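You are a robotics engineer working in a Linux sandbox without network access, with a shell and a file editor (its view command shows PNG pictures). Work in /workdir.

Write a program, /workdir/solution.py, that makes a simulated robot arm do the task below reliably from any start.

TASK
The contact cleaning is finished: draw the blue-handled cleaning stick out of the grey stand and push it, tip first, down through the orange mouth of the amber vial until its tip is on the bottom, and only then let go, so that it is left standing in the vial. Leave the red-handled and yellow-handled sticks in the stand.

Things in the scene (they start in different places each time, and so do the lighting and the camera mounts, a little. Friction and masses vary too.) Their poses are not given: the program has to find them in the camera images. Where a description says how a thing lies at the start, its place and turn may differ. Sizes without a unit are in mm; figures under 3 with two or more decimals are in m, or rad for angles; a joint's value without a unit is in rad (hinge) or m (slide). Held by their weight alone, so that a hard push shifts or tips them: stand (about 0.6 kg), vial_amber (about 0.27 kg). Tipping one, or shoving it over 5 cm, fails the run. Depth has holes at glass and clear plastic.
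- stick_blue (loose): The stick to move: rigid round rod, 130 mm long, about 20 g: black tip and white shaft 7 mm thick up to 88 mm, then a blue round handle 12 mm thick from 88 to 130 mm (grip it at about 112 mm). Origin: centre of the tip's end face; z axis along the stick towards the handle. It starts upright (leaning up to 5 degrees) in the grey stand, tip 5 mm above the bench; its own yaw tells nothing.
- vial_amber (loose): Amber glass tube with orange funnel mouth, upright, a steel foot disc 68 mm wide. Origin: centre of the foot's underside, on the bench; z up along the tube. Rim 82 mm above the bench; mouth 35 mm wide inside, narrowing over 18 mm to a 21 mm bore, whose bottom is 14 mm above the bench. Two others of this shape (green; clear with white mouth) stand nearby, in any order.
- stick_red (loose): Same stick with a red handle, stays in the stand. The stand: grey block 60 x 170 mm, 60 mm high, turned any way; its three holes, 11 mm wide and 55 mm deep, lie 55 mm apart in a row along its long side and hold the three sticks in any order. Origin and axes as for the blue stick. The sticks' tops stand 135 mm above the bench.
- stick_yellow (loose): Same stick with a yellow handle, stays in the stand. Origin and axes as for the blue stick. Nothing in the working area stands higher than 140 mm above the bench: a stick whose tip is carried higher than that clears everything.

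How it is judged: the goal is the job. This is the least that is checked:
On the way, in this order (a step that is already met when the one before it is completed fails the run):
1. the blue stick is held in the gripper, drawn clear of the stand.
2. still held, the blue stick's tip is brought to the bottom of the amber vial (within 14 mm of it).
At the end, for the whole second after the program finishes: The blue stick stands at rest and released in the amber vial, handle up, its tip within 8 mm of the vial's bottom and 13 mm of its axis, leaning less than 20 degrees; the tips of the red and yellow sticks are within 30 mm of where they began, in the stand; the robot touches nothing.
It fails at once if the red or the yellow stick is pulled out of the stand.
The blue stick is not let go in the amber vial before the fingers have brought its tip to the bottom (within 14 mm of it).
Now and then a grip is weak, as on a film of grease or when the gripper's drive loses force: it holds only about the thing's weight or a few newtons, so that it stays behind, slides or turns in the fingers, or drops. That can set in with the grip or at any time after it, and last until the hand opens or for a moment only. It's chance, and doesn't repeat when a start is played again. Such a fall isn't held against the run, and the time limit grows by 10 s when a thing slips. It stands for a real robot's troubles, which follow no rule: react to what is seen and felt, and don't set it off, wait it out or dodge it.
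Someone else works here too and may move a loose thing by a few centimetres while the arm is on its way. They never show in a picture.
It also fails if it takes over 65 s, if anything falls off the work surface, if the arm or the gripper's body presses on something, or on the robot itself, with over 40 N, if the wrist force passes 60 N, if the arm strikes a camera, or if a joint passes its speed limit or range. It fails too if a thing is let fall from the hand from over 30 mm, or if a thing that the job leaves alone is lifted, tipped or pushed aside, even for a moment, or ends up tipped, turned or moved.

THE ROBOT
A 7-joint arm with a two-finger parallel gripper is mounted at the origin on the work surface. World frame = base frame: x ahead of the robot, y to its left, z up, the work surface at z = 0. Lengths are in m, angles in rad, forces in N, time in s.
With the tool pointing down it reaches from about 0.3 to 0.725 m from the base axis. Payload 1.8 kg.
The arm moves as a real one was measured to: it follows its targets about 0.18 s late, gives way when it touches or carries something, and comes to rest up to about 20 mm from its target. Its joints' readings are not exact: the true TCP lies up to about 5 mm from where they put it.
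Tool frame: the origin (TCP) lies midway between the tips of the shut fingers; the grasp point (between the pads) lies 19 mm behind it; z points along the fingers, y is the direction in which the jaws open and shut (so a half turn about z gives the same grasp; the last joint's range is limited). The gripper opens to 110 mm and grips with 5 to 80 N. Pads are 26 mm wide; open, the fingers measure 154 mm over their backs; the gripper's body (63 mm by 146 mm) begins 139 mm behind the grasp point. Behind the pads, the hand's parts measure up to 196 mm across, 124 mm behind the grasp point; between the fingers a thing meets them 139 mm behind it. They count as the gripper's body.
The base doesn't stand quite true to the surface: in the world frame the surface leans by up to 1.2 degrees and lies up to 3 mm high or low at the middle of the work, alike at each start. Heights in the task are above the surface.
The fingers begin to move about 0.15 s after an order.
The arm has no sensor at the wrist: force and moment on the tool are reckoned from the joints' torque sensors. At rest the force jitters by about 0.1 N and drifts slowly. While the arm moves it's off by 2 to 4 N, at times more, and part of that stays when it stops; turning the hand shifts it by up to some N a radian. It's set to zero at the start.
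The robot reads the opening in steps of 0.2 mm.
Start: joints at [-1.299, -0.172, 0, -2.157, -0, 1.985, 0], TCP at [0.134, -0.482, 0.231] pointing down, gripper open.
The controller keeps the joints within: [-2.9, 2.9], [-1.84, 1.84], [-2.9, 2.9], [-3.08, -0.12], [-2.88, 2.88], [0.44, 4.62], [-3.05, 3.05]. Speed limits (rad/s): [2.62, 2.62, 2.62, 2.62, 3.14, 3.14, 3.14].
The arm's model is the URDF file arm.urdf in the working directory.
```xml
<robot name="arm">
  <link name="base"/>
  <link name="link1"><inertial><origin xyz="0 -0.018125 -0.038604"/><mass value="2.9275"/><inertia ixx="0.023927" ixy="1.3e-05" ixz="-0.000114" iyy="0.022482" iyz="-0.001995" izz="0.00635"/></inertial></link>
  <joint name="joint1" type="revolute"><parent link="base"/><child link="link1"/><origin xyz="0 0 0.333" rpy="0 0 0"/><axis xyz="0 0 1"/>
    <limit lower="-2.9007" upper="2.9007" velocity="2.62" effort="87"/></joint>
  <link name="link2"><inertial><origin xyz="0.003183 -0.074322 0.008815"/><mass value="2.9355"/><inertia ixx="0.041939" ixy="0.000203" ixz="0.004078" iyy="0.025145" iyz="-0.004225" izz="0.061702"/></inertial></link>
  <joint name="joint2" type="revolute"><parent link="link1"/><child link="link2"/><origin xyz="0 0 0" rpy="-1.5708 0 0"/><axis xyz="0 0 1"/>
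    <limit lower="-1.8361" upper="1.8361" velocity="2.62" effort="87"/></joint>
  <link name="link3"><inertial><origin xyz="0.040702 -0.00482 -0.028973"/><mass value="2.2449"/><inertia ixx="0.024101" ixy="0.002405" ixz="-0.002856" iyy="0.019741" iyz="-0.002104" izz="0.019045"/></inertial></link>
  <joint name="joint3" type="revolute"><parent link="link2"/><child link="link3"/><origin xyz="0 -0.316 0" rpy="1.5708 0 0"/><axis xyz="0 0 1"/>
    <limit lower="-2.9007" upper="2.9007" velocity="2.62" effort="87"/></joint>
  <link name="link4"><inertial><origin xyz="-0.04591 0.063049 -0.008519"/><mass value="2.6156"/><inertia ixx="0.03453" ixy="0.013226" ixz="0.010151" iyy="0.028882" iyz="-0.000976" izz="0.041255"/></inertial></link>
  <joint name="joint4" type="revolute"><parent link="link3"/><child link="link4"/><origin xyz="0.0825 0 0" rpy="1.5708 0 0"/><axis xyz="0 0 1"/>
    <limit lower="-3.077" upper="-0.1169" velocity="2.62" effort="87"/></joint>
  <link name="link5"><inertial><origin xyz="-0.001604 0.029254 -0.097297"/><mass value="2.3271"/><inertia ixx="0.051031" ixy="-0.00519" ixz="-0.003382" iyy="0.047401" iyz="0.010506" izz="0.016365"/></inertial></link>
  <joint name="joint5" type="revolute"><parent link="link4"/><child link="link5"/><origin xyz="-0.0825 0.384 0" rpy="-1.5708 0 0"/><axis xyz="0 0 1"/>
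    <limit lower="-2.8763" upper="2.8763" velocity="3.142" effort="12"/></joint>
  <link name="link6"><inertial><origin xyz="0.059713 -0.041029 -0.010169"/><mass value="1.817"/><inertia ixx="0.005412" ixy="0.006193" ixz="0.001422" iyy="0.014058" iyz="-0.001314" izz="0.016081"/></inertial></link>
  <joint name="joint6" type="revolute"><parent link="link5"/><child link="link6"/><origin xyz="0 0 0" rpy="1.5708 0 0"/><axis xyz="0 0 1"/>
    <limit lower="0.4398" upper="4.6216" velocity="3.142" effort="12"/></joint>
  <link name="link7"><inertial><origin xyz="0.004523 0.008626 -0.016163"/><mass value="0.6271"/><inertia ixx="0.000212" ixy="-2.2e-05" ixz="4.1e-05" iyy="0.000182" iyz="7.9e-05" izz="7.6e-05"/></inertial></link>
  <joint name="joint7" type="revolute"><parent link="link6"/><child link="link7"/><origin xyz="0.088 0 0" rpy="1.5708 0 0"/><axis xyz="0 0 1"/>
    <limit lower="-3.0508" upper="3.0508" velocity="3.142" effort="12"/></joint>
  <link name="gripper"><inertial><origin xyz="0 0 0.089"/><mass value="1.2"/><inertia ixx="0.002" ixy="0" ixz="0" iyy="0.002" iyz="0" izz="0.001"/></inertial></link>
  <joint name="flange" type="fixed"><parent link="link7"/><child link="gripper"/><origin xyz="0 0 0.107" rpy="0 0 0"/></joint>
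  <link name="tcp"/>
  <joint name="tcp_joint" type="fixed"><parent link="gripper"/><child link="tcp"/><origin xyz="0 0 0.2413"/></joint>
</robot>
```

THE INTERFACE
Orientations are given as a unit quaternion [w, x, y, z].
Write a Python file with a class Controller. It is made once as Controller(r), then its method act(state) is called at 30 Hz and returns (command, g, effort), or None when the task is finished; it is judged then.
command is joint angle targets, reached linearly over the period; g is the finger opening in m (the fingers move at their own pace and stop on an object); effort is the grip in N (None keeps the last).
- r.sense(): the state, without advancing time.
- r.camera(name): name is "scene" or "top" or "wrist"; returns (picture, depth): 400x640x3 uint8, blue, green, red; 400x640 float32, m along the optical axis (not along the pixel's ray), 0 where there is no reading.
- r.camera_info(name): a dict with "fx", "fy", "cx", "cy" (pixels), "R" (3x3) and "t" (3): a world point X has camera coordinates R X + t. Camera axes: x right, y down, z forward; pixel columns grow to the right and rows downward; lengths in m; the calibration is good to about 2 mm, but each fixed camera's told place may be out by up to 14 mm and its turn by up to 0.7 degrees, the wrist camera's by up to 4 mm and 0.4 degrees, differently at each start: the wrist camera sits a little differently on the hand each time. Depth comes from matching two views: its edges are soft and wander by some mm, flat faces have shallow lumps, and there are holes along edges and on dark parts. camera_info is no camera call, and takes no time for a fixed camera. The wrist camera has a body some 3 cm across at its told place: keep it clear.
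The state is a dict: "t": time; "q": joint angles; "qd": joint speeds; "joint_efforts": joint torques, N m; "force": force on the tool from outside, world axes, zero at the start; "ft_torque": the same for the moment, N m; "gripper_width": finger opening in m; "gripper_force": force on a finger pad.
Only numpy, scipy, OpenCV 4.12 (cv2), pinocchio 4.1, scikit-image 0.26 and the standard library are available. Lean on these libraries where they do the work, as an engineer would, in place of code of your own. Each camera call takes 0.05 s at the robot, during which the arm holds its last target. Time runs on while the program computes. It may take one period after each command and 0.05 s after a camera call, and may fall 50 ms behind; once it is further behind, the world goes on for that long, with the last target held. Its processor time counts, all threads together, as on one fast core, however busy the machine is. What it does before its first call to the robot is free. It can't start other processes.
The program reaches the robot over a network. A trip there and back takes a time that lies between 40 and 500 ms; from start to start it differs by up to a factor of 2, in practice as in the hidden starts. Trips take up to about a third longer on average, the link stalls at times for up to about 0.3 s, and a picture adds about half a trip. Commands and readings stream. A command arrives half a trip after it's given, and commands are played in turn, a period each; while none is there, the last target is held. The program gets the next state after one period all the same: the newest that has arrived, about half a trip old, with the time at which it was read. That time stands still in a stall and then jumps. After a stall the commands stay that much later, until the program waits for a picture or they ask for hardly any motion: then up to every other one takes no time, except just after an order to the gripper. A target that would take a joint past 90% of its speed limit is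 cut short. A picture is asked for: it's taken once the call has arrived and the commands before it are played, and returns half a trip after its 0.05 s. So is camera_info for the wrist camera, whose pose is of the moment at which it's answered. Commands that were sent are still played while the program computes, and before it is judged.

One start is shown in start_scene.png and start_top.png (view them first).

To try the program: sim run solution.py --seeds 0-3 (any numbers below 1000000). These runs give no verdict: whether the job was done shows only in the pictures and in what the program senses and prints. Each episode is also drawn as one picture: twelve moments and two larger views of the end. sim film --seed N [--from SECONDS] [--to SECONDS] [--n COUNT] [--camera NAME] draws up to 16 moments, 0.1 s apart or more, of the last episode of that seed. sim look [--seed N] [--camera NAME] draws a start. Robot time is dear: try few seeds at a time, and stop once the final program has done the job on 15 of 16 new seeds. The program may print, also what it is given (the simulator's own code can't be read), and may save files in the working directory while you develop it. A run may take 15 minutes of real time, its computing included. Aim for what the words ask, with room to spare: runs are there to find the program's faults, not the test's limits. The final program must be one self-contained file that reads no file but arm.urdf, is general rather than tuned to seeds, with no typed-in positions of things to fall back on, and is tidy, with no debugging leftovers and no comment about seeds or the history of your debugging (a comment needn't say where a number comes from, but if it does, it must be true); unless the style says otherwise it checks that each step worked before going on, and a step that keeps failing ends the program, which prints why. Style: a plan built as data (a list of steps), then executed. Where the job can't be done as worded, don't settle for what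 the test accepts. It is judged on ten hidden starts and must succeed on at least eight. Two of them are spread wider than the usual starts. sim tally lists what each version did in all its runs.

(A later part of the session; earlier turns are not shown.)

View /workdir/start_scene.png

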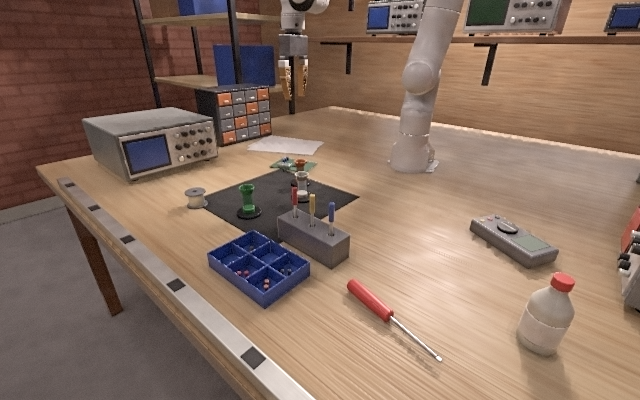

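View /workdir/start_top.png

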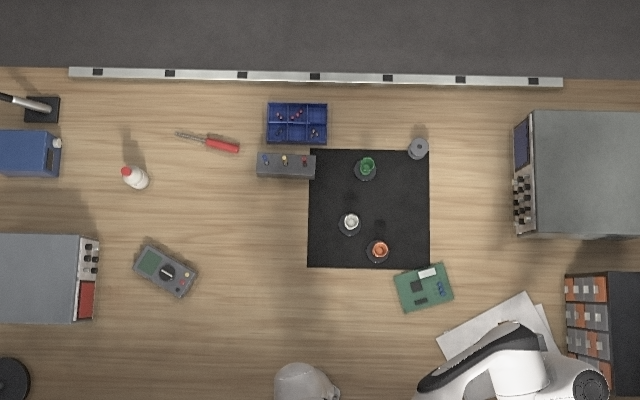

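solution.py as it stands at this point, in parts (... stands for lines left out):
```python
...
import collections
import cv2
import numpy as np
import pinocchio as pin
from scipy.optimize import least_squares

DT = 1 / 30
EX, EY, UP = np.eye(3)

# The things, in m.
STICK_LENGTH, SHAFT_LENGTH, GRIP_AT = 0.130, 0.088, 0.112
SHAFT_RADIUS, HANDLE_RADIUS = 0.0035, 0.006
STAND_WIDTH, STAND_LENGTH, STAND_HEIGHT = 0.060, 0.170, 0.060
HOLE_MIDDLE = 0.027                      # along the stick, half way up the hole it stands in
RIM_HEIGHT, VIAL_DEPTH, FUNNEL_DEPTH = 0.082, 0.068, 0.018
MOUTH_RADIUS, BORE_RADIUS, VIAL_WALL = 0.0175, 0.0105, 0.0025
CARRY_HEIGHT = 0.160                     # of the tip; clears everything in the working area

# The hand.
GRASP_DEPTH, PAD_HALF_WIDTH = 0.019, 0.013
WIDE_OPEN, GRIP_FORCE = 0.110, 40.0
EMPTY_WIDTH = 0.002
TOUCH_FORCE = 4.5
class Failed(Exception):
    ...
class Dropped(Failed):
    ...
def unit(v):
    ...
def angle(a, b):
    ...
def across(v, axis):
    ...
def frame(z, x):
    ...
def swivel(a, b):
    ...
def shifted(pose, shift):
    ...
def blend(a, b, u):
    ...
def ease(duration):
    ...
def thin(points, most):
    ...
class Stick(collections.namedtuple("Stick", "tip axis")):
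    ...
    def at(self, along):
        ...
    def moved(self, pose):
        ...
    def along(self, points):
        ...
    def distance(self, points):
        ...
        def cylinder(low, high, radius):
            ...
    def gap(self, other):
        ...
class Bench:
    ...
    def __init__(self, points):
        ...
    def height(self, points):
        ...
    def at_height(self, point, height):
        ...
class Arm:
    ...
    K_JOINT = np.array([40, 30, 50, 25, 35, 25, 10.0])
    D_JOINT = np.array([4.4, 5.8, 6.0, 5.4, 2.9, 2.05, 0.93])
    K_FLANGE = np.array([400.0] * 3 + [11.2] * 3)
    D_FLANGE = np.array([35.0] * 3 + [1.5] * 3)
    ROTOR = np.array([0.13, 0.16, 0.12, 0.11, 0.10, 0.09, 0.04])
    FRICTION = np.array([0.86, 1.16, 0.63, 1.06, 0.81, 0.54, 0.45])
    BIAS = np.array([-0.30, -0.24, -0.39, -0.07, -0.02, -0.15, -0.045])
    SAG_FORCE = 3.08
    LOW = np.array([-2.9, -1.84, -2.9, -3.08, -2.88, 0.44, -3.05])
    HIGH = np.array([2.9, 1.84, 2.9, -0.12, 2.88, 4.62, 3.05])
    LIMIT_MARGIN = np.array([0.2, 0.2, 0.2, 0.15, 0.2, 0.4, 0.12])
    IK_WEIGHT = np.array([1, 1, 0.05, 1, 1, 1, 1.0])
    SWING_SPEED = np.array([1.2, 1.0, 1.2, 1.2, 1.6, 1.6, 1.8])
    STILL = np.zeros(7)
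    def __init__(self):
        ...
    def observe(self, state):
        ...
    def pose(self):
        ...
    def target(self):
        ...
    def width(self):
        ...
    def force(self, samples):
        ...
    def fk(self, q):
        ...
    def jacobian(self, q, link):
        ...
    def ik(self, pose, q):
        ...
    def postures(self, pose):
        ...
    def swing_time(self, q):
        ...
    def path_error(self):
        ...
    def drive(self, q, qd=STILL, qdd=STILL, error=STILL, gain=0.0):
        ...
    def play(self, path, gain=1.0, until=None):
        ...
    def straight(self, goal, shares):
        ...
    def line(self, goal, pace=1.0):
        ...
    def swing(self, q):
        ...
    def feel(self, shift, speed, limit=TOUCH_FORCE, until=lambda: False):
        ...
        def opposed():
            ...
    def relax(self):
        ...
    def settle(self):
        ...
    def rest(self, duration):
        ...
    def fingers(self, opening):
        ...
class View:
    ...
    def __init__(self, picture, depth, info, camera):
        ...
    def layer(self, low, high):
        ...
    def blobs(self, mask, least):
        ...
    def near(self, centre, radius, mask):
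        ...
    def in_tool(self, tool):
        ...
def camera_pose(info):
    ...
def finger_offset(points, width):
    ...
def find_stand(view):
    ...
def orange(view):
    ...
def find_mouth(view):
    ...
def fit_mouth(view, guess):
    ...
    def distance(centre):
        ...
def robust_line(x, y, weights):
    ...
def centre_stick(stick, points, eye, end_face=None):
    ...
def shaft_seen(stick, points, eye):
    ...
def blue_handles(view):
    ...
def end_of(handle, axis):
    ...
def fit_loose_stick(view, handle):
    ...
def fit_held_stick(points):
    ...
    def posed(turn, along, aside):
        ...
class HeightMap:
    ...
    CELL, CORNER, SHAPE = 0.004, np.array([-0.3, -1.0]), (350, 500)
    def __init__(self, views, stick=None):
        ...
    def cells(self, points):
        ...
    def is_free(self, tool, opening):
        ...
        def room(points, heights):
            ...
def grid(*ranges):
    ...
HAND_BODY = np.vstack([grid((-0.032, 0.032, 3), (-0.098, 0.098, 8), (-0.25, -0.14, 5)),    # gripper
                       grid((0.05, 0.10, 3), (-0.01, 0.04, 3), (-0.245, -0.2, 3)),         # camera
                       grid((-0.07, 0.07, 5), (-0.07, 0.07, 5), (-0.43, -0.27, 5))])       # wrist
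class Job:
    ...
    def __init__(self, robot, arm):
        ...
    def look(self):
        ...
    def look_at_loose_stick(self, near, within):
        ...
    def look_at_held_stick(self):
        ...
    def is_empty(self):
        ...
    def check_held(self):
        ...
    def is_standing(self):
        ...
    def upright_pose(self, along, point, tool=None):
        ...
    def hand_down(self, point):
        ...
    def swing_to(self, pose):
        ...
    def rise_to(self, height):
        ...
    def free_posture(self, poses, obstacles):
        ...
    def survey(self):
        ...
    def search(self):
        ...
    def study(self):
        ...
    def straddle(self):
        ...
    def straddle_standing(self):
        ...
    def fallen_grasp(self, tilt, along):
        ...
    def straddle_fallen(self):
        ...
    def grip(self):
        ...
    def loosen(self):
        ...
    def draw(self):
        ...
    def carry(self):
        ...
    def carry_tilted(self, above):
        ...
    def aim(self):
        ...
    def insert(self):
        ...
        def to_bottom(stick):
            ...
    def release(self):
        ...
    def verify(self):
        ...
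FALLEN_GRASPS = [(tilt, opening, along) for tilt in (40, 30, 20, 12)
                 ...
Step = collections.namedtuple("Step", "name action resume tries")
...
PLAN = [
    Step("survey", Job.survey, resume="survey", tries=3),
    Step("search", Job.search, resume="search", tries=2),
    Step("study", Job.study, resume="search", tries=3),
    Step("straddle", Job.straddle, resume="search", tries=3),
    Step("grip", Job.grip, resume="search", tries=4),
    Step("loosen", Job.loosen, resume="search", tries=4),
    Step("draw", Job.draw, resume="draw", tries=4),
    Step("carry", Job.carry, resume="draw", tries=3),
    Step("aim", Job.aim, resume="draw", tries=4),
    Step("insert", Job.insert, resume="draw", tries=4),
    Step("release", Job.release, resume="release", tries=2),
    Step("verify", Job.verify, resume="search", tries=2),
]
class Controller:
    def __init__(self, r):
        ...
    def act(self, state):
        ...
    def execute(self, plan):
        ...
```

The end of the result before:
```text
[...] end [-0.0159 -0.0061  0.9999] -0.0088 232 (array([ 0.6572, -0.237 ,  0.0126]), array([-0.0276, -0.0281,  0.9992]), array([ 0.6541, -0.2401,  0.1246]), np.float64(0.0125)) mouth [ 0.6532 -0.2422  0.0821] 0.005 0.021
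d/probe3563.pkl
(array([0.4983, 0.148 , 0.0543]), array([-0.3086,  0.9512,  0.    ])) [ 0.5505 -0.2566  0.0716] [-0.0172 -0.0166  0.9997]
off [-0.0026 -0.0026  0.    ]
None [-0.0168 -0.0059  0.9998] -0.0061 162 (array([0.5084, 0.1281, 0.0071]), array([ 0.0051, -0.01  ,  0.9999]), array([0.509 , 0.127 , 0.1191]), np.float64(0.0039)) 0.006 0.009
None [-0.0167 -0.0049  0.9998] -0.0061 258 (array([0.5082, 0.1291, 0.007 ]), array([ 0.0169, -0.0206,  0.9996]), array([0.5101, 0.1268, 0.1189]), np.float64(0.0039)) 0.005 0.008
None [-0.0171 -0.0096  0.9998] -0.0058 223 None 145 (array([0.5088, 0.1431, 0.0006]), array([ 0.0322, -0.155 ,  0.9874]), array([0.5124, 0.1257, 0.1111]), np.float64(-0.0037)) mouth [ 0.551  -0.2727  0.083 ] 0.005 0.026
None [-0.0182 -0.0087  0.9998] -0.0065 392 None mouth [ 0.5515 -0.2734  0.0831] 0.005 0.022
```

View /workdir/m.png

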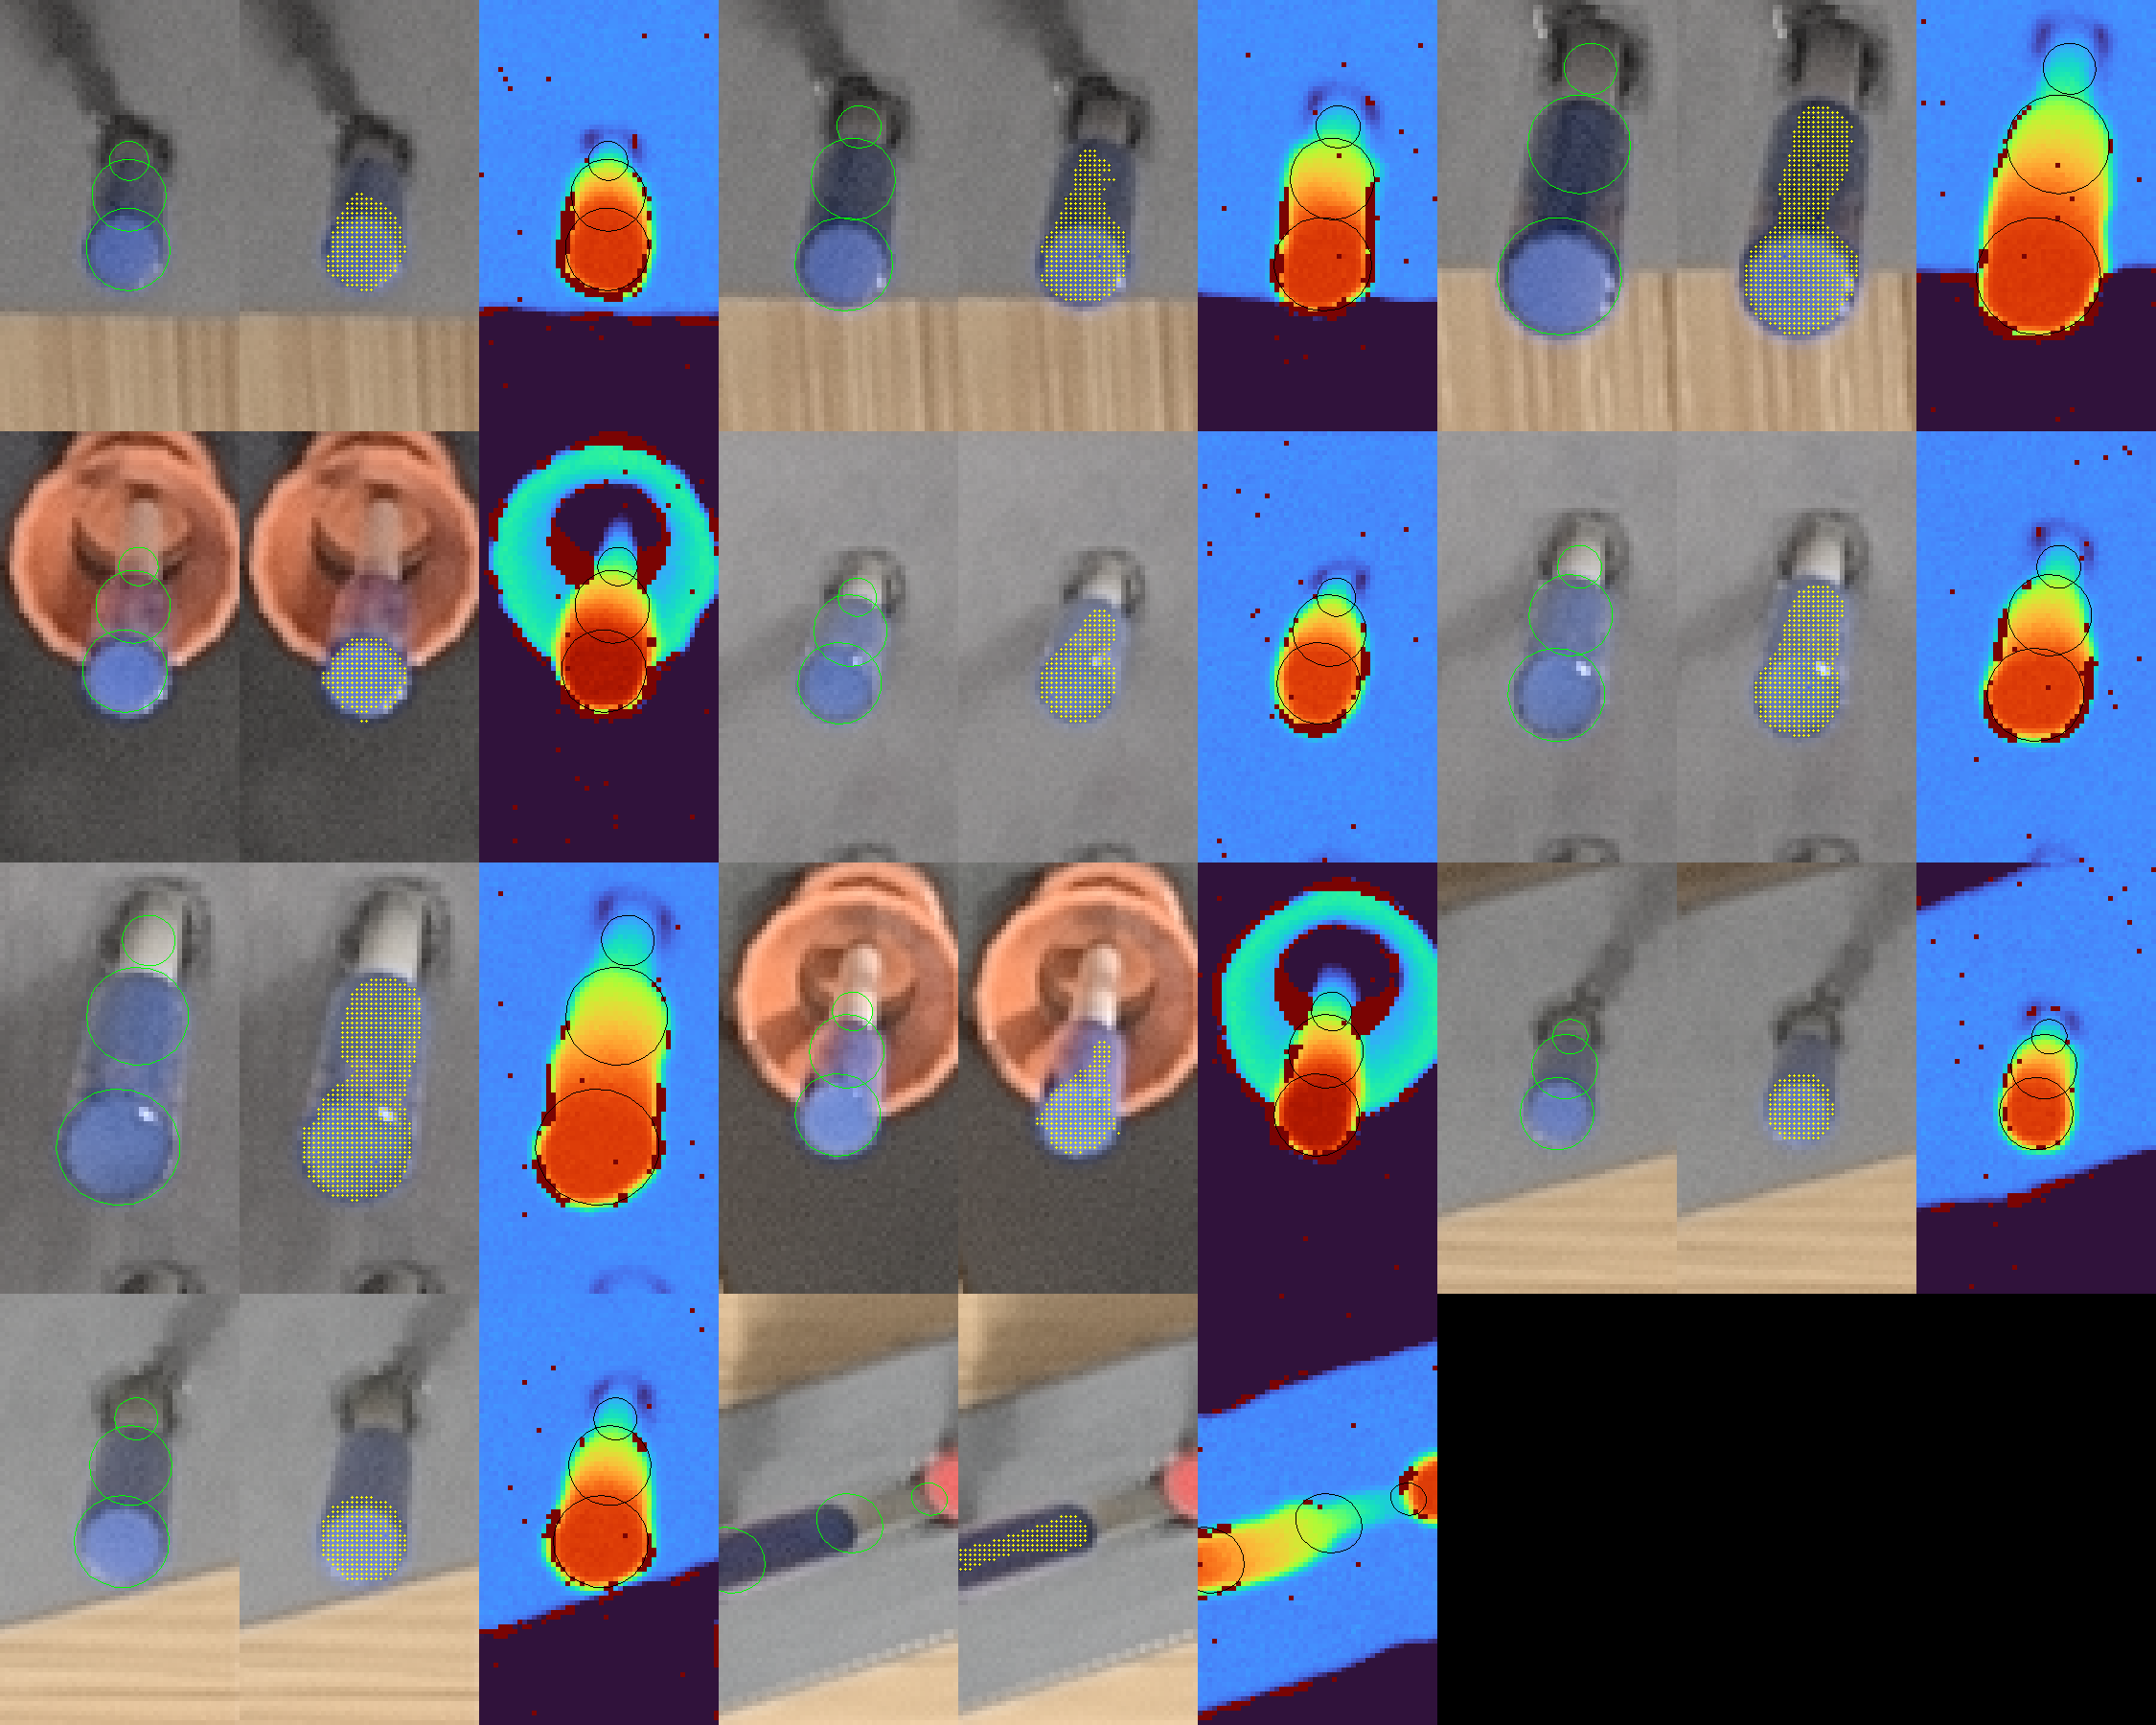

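```bash
cd /workdir; python3 - <<'E'
s=open('solution.py').read()
s=s.replace("SHAFT_RADIUS, HANDLE_RADIUS = 0.0035, 0.006\n","HANDLE_RADIUS = 0.006\nSHAFT_RADIUS = 0.0025                    # as it shows in the depth pictures, whose blur thins it\n")
open('solution.py','w').write(s)
E
cat > devtail.py <<'E'

import pickle,os
np.set_printoptions(precision=4,suppress=True,linewidth=170)
_C=Controller
class Spy:
    def __init__(s,r): s.r=r;s.shots=[];s.tag=''
    def sense(s): return s.r.sense()
    def camera_info(s,n): return s.r.camera_info(n)
    def camera(s,n):
        o=s.r.camera(n);s.shots.append(dict(n=n,im=o[0],d=o[1],st=s.r.sense(),tag=s.tag));return o
def wrap(step):
    def f(job):
        job.robot.tag=step.name
        yield from step.action(job)
        a=job.arm;k=job.held if step.name in('grip','loosen','draw','carry','aim','insert') else job.stick
        print(f"{a.state['t']:.1f} {step.name} w={a.width*1e3:.1f} gf={a.state['gripper_force']:.0f}",k and (k.tip,k.axis),'m',job.mouth,'F',a.force(5).round(1))
    return step._replace(action=f)
PLAN=[wrap(s) for s in PLAN]
class Controller(_C):
    def __init__(s,r):
        s.spy=Spy(r);_C.__init__(s,s.spy);s.log=[];s.n=0
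    def act(s,st):
        try:c=_C.act(s,st)
        except Exception:
            s.dump();raise
        if c is None:s.dump();return c
        if DROP and s.spy.tag==DROP[0] and s.n<DROP[1]+DROP[2]:
            s.n+=1
            if s.n>DROP[1]:c=(c[0],DROP[3],c[2])
        s.log.append((st,c,s.arm.ref));return c
    def dump(s):
        j=s.job;n='d/r%06d.pkl'%(int(s.spy.shots[0]['im'].sum())%1000000);print(n)
        pickle.dump((s.log,s.spy.shots,j.lens,j.mount.homogeneous,s.spy.camera_info('top')),open(n,'wb'))
E
cat > mk.sh <<'E'
(cat solution.py; echo "DROP=${1:-None}"; cat devtail.py) > dev.py
E
sh mk.sh; sim run dev.py --seeds 6-9
```

```text
seed 6: ran (24.1 s, 0.38 s of it while the program computed)
  peaks (forces smoothed over 0.04 s; joint_speed as a share of its limit): {'wrist_N': 7.76, 'joint_speed': 0.52}
  printed:
    0.3 survey w=110.2 gf=0 None m [ 0.5929 -0.1996  0.0806] F [ 0.  -0.2  0.1]
    3.4 search w=109.9 gf=0 None m [ 0.5929 -0.1996  0.0806] F [ 1.7 -1.6  0.1]
    4.9 study w=60.0 gf=0 (array([0.6391, 0.1883, 0.0122]), array([-0.0302, -0.0083,  0.9995])) m [ 0.5929 -0.1996  0.0806] F [ 0.3 -2.4  0.5]
    7.5 straddle w=50.0 gf=0 (array([0.6389, 0.19  , 0.0124]), array([-0.0279, -0.0208,  0.9994])) m [ 0.5929 -0.1996  0.0806] F [ 0.1 -1.7  1.6]
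    8.2 grip w=8.7 gf=40 (array([-0.0003, -0.    ,  0.0935]), array([-0.0013,  0.0017, -1.    ])) m [ 0.5929 -0.1996  0.0806] F [ 0.  -1.6  1.7]
    9.3 loosen w=8.7 gf=40 (array([0.0023, 0.    , 0.0933]), array([-0.0299, -0.    , -0.9996])) m [ 0.5929 -0.1996  0.0806] F [ 0.8 -0.7 -0.2]
    11.2 draw w=9.4 gf=11 (array([0.0021, 0.    , 0.0933]), array([-0.0257, -0.    , -0.9997])) m [ 0.5929 -0.1996  0.0806] F [-1.  -1.2 -0. ]
    12.5 carry w=9.4 gf=11 (array([0.0021, 0.    , 0.0933]), array([-0.0257, -0.    , -0.9997])) m [ 0.5929 -0.1996  0.0806] F [ 0.8 -3.6  2.1]
    14.2 aim w=9.4 gf=11 (array([0.0025, 0.    , 0.0932]), array([-0.0321, -0.    , -0.9995])) m [ 0.5829 -0.1908  0.086 ] F [ 1.4 -3.7  0.4]
    20.0 insert w=7.1 gf=40 (array([0.0039, 0.    , 0.0889]), array([-0.0461, -0.    , -0.9989])) m [ 0.5802 -0.1914  0.086 ] F [ 0.1 -2.5  7.3]
    22.3 release w=74.9 gf=0 (array([0.6389, 0.19  , 0.0124]), array([-0.0279, -0.0208,  0.9994])) m [ 0.5802 -0.1914  0.086 ] F [ 0.4 -1.8  0.3]
    The stick stands in the vial: tip about -1.3 mm over the bottom, handle 1.3 degrees off the vial's axis
    22.7 verify w=74.9 gf=0 (array([0.6389, 0.19  , 0.0124]), array([-0.0279, -0.0208,  0.9994])) m [ 0.5802 -0.1914  0.086 ] F [-0.  -2.   0.1]
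    Done after 22.7 s.
    d/r291898.pkl
seed 7: ran (50.73 s, 0.45 s of it while the program computed)
  peaks (forces smoothed over 0.04 s; joint_speed as a share of its limit): {'wrist_N': 7.19, 'joint_speed': 0.47}
  printed:
    0.3 survey w=110.2 gf=0 None m [ 0.4958 -0.214   0.0836] F [-0. -0.  0.]
    3.6 search w=109.9 gf=0 None m [ 0.4958 -0.214   0.0836] F [ 1.  -1.  -0.1]
    5.1 study w=60.0 gf=0 (array([0.451 , 0.1178, 0.0054]), array([-0.0114, -0.0231,  0.9997])) m [ 0.4958 -0.214   0.0836] F [ 0.4 -0.1  1.8]
    7.7 straddle w=50.0 gf=0 (array([0.4523, 0.1174, 0.0055]), array([-0.0196, -0.021 ,  0.9996])) m [ 0.4958 -0.214   0.0836] F [0.3 0.3 1.7]
    8.3 grip w=8.9 gf=40 (array([-0.0001,  0.0002,  0.0935]), array([ 0.0006, -0.0026, -1.    ])) m [ 0.4958 -0.214   0.0836] F [0.  0.1 1.8]
    9.4 loosen w=8.9 gf=40 (array([0.002 , 0.    , 0.0933]), array([-0.0207, -0.    , -0.9998])) m [ 0.4958 -0.214   0.0836] F [ 0.   0.7 -1. ]
    11.2 draw w=6.7 gf=40 (array([0.0016, 0.    , 0.0975]), array([-0.0183, -0.    , -0.9998])) m [ 0.4958 -0.214   0.0836] F [ 0.2  0.  -0.3]
    14.1 carry w=6.7 gf=40 (array([0.0016, 0.    , 0.0975]), array([-0.0183, -0.    , -0.9998])) m [ 0.4958 -0.214   0.0836] F [ 0.7 -1.3  0.3]
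    15.9 aim w=6.7 gf=40 (array([0.0019, 0.    , 0.0975]), array([-0.0188, -0.    , -0.9998])) m [ 0.4843 -0.2063  0.0816] F [-0.7 -2.1  1.1]
    19.6 insert w=6.7 gf=40 (array([0.0022, 0.    , 0.0973]), array([-0.0201, -0.    , -0.9998])) m [ 0.4844 -0.2051  0.0819] F [-0.7 -1.7  5.9]
    21.9 release w=74.9 gf=0 (array([0.4523, 0.1174, 0.0055]), array([-0.0196, -0.021 ,  0.9996])) m [ 0.4844 -0.2051  0.0819] F [ 0.7 -1.5 -0.7]
    22.3 s, verify failed: the blue stick is not where it was
    25.2 search w=109.9 gf=0 (array([0.4523, 0.1174, 0.0055]), array([-0.0196, -0.021 ,  0.9996])) m [ 0.4844 -0.2051  0.0819] F [ 1.2 -1.1  0.4]
    26.6 study w=60.0 gf=0 (array([ 0.4873, -0.2036,  0.0128]), array([-0.0167, -0.0314,  0.9994])) m [ 0.4844 -0.2051  0.0819] F [-0.4  0.1  0.3]
    29.1 s, straddle failed: the blue stick is not where it was
    32.4 search w=109.9 gf=0 (array([ 0.4882, -0.2041,  0.0126]), array([-0.0238, -0.0244,  0.9994])) m [ 0.4844 -0.2051  0.0819] F [ 0.  -0.8  0.9]
    33.9 study w=60.0 gf=0 (array([ 0.4875, -0.2035,  0.0128]), array([-0.0168, -0.027 ,  0.9995])) m [ 0.4844 -0.2051  0.0819] F [ 0.  -0.8  0.3]
    36.4 straddle w=50.0 gf=0 (array([ 0.4875, -0.2055,  0.0127]), array([-0.018 , -0.0151,  0.9997])) m [ 0.4844 -0.2051  0.0819] F [-0.1 -0.6  0.2]
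    37.0 grip w=7.1 gf=40 (array([0.0001, 0.0005, 0.0934]), array([-0.0014, -0.0093, -1.    ])) m [ 0.4844 -0.2051  0.0819] F [-0.5 -0.6  0.2]
    38.2 loosen w=7.1 gf=40 (array([0.001 , 0.    , 0.0929]), array([-0.0123, -0.    , -0.9999])) m [ 0.4844 -0.2051  0.0819] F [ 0.7 -0.5 -2.3]
    39.9 draw w=6.9 gf=40 (array([0.001 , 0.    , 0.0953]), array([-0.0145, -0.    , -0.9999])) m [ 0.4844 -0.2051  0.0819] F [-0.4 -0.5  0.1]
    41.2 carry w=6.9 gf=40 (array([0.001 , 0.    , 0.0953]), array([-0.0145, -0.    , -0.9999])) m [ 0.4844 -0.2051  0.0819] F [ 0.1 -1.5 -0.6]
    42.9 aim w=6.9 gf=40 (array([0.0011, 0.    , 0.0954]), array([-0.0135, -0.    , -0.9999])) m [ 0.4829 -0.2058  0.0819] F [-0.6 -0.8  0.5]
    46.6 insert w=6.9 gf=40 (array([0.0004, 0.    , 0.0953]), array([-0.0094, -0.    , -1.    ])) m [ 0.4837 -0.2091  0.082 ] F [-1.4 -0.3  5.2]
    48.9 release w=74.9 gf=0 (array([ 0.4875, -0.2055,  0.0127]), array([-0.018 , -0.0151,  0.9997])) m [ 0.4837 -0.2091  0.082 ] F [ 0.  -0.7  1.1]
    The stick stands in the vial: tip about -1.3 mm over the bottom, handle 0.7 degrees off the vial's axis
    49.3 verify w=74.9 gf=0 (array([ 0.4875, -0.2055,  0.0127]), array([-0.018 , -0.0151,  0.9997])) m [ 0.4837 -0.2091  0.082 ] F [ 0.3 -0.7  0.8]
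    Done after 49.3 s.
    d/r659382.pkl
seed 8: ran (42.83 s, 0.33 s of it while the program computed)
  peaks (forces smoothed over 0.04 s; joint_speed as a share of its limit): {'wrist_N': 7.6, 'joint_speed': 0.47}; upsets: ['vial_amber was moved 16 mm at 16.4 s']
  printed:
    0.3 survey w=110.2 gf=0 None m [ 0.6217 -0.2616  0.0924] F [ 0. -0. -0.]
    4.6 search w=109.9 gf=0 None m [ 0.6217 -0.2616  0.0924] F [ 0.3  2.4 -0.7]
    6.1 study w=60.0 gf=0 (array([0.5527, 0.2676, 0.0096]), array([-0.0143, -0.0113,  0.9998])) m [ 0.6217 -0.2616  0.0924] F [-0.5  1.  -0.5]
    8.7 straddle w=50.0 gf=0 (array([0.5548, 0.2693, 0.0093]), array([-0.025 , -0.025 ,  0.9994])) m [ 0.6217 -0.2616  0.0924] F [-0.4  1.9 -0.3]
    9.3 grip w=8.9 gf=40 (array([ 0.0002, -0.0025,  0.0938]), array([-0.0009,  0.0153, -0.9999])) m [ 0.6217 -0.2616  0.0924] F [-0.2  1.9 -0.2]
    10.5 loosen w=8.9 gf=40 (array([0.0038, 0.    , 0.0933]), array([-0.042 , -0.    , -0.9991])) m [ 0.6217 -0.2616  0.0924] F [-2.1  1.7 -0.9]
    12.3 draw w=8.9 gf=40 (array([0.0031, 0.    , 0.0934]), array([-0.0334, -0.    , -0.9994])) m [ 0.6217 -0.2616  0.0924] F [-0.8  0.9 -0.9]
    13.9 carry w=8.9 gf=40 (array([0.0031, 0.    , 0.0934]), array([-0.0334, -0.    , -0.9994])) m [ 0.6217 -0.2616  0.0924] F [-1.6  6.7 -0.9]
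    16.0 aim w=8.9 gf=40 (array([0.003 , 0.    , 0.0934]), array([-0.0327, -0.    , -0.9995])) m [ 0.6123 -0.2456  0.0858] F [-1.5  5.3 -0.6]
    21.4 insert w=8.9 gf=40 (array([0.004 , 0.    , 0.0933]), array([-0.0417, -0.    , -0.9991])) m [ 0.6189 -0.2371  0.0857] F [-3.4  5.8  5.8]
    23.7 release w=74.9 gf=0 (array([0.5548, 0.2693, 0.0093]), array([-0.025 , -0.025 ,  0.9994])) m [ 0.6189 -0.2371  0.0857] F [-1.9  4.3 -1.3]
    24.1 s, verify failed: the blue stick is not where it was
    27.0 search w=109.9 gf=0 (array([0.5548, 0.2693, 0.0093]), array([-0.025 , -0.025 ,  0.9994])) m [ 0.6189 -0.2371  0.0857] F [-0.6  1.5 -1.5]
    28.4 study w=60.0 gf=0 (array([ 0.6143, -0.2425,  0.0159]), array([-0.0108, -0.0209,  0.9997])) m [ 0.6189 -0.2371  0.0857] F [-1.   1.7  0.2]
    29.6 s, straddle failed: the blue stick is not where it was
    32.8 search w=109.9 gf=0 (array([ 0.6143, -0.2425,  0.0159]), array([-0.0108, -0.0209,  0.9997])) m [ 0.6189 -0.2371  0.0857] F [-2.1  0.3 -1.3]
    34.3 study w=60.0 gf=0 (array([ 0.616 , -0.241 ,  0.0159]), array([-0.0166, -0.0169,  0.9997])) m [ 0.6189 -0.2371  0.0857] F [-0.   0.9  0.5]
    35.5 s, straddle failed: the blue stick is not where it was
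    38.7 search w=109.9 gf=0 (array([ 0.616 , -0.241 ,  0.0159]), array([-0.0166, -0.0169,  0.9997])) m [ 0.6189 -0.2371  0.0857] F [-0.4  2.1 -0.5]
    40.3 study w=60.0 gf=0 (array([ 0.6152, -0.2416,  0.0161]), array([-0.0206, -0.0146,  0.9997])) m [ 0.6189 -0.2371  0.0857] F [-0.6  1.5  0.1]
    41.4 s, straddle failed: the blue stick is not where it was
    Giving up: straddle failed 3 times.
    d/r116890.pkl
seed 9: ran (28.13 s, 0.51 s of it while the program computed)
  peaks (forces smoothed over 0.04 s; joint_speed as a share of its limit): {'wrist_N': 8.82, 'joint_speed': 0.47}; upsets: ['vial_amber was moved 22 mm at 15.3 s']
  printed:
    0.2 survey w=110.2 gf=0 None m [ 0.6034 -0.3775  0.0853] F [-0.1 -0.2  0. ]
    3.5 search w=109.9 gf=0 None m [ 0.6034 -0.3775  0.0853] F [ 0.5  0.  -2. ]
    4.9 study w=60.0 gf=0 (array([0.4754, 0.1888, 0.0069]), array([-0.0167, -0.0204,  0.9997])) m [ 0.6034 -0.3775  0.0853] F [-0.  -0.7  0.5]
    7.5 straddle w=50.0 gf=0 (array([0.475 , 0.1893, 0.0068]), array([-0.004 , -0.0243,  0.9997])) m [ 0.6034 -0.3775  0.0853] F [-0.4 -0.9 -1.3]
    8.0 grip w=8.9 gf=40 (array([0.0008, 0.0002, 0.0937]), array([-0.003 , -0.0073, -1.    ])) m [ 0.6034 -0.3775  0.0853] F [-0.3 -0.6 -1.2]
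    9.2 loosen w=8.9 gf=40 (array([0.0041, 0.    , 0.0934]), array([-0.0451, -0.    , -0.999 ])) m [ 0.6034 -0.3775  0.0853] F [ 0.4  0.1 -1.9]
    11.1 draw w=8.9 gf=40 (array([0.0036, 0.    , 0.0934]), array([-0.0391, -0.    , -0.9992])) m [ 0.6034 -0.3775  0.0853] F [-0.4 -0.2 -1.6]
    13.3 carry w=8.9 gf=40 (array([0.0036, 0.    , 0.0934]), array([-0.0391, -0.    , -0.9992])) m [ 0.6034 -0.3775  0.0853] F [-2.1 -2.9 -1.1]
    14.9 aim w=8.9 gf=40 (array([0.0036, 0.    , 0.0936]), array([-0.0385, -0.    , -0.9993])) m [ 0.5819 -0.3784  0.0835] F [-1.3 -2.2 -0.4]
    15.9 s, insert failed: the tip has missed the bore
    17.5 draw w=8.9 gf=40 (array([0.0033, 0.    , 0.0934]), array([-0.037 , -0.    , -0.9993])) m [ 0.5624 -0.3893  0.0831] F [-1.9 -2.2 -2.7]
    18.8 carry w=8.9 gf=40 (array([0.0033, 0.    , 0.0934]), array([-0.037 , -0.    , -0.9993])) m [ 0.5624 -0.3893  0.0831] F [-0.9 -0.9 -2.1]
    20.5 aim w=8.9 gf=40 (array([0.0035, 0.    , 0.0936]), array([-0.0398, -0.    , -0.9992])) m [ 0.5626 -0.389   0.0829] F [-1.9 -1.3 -1.3]
    24.0 insert w=8.9 gf=40 (array([0.0043, 0.    , 0.0935]), array([-0.0486, -0.    , -0.9988])) m [ 0.5634 -0.3876  0.0828] F [-3.3 -0.5  4.5]
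    26.4 release w=74.9 gf=0 (array([0.475 , 0.1893, 0.0068]), array([-0.004 , -0.0243,  0.9997])) m [ 0.5634 -0.3876  0.0828] F [-2.2 -1.2 -1.4]
    The stick stands in the vial: tip about -1.1 mm over the bottom, handle 0.4 degrees off the vial's axis
    26.7 verify w=74.9 gf=0 (array([0.475 , 0.1893, 0.0068]), array([-0.004 , -0.0243,  0.9997])) m [ 0.5634 -0.3876  0.0828] F [-2.  -1.2 -1.4]
    Done after 26.7 s.
    d/r043540.pkl
seed 6 drawn, picture: /workdir/pics/film_10_6.png
seed 7 drawn, picture: /workdir/pics/film_10_7.png
seed 8 drawn, picture: /workdir/pics/film_10_8.png
seed 9 drawn, picture: /workdir/pics/film_10_9.png
4 run
```

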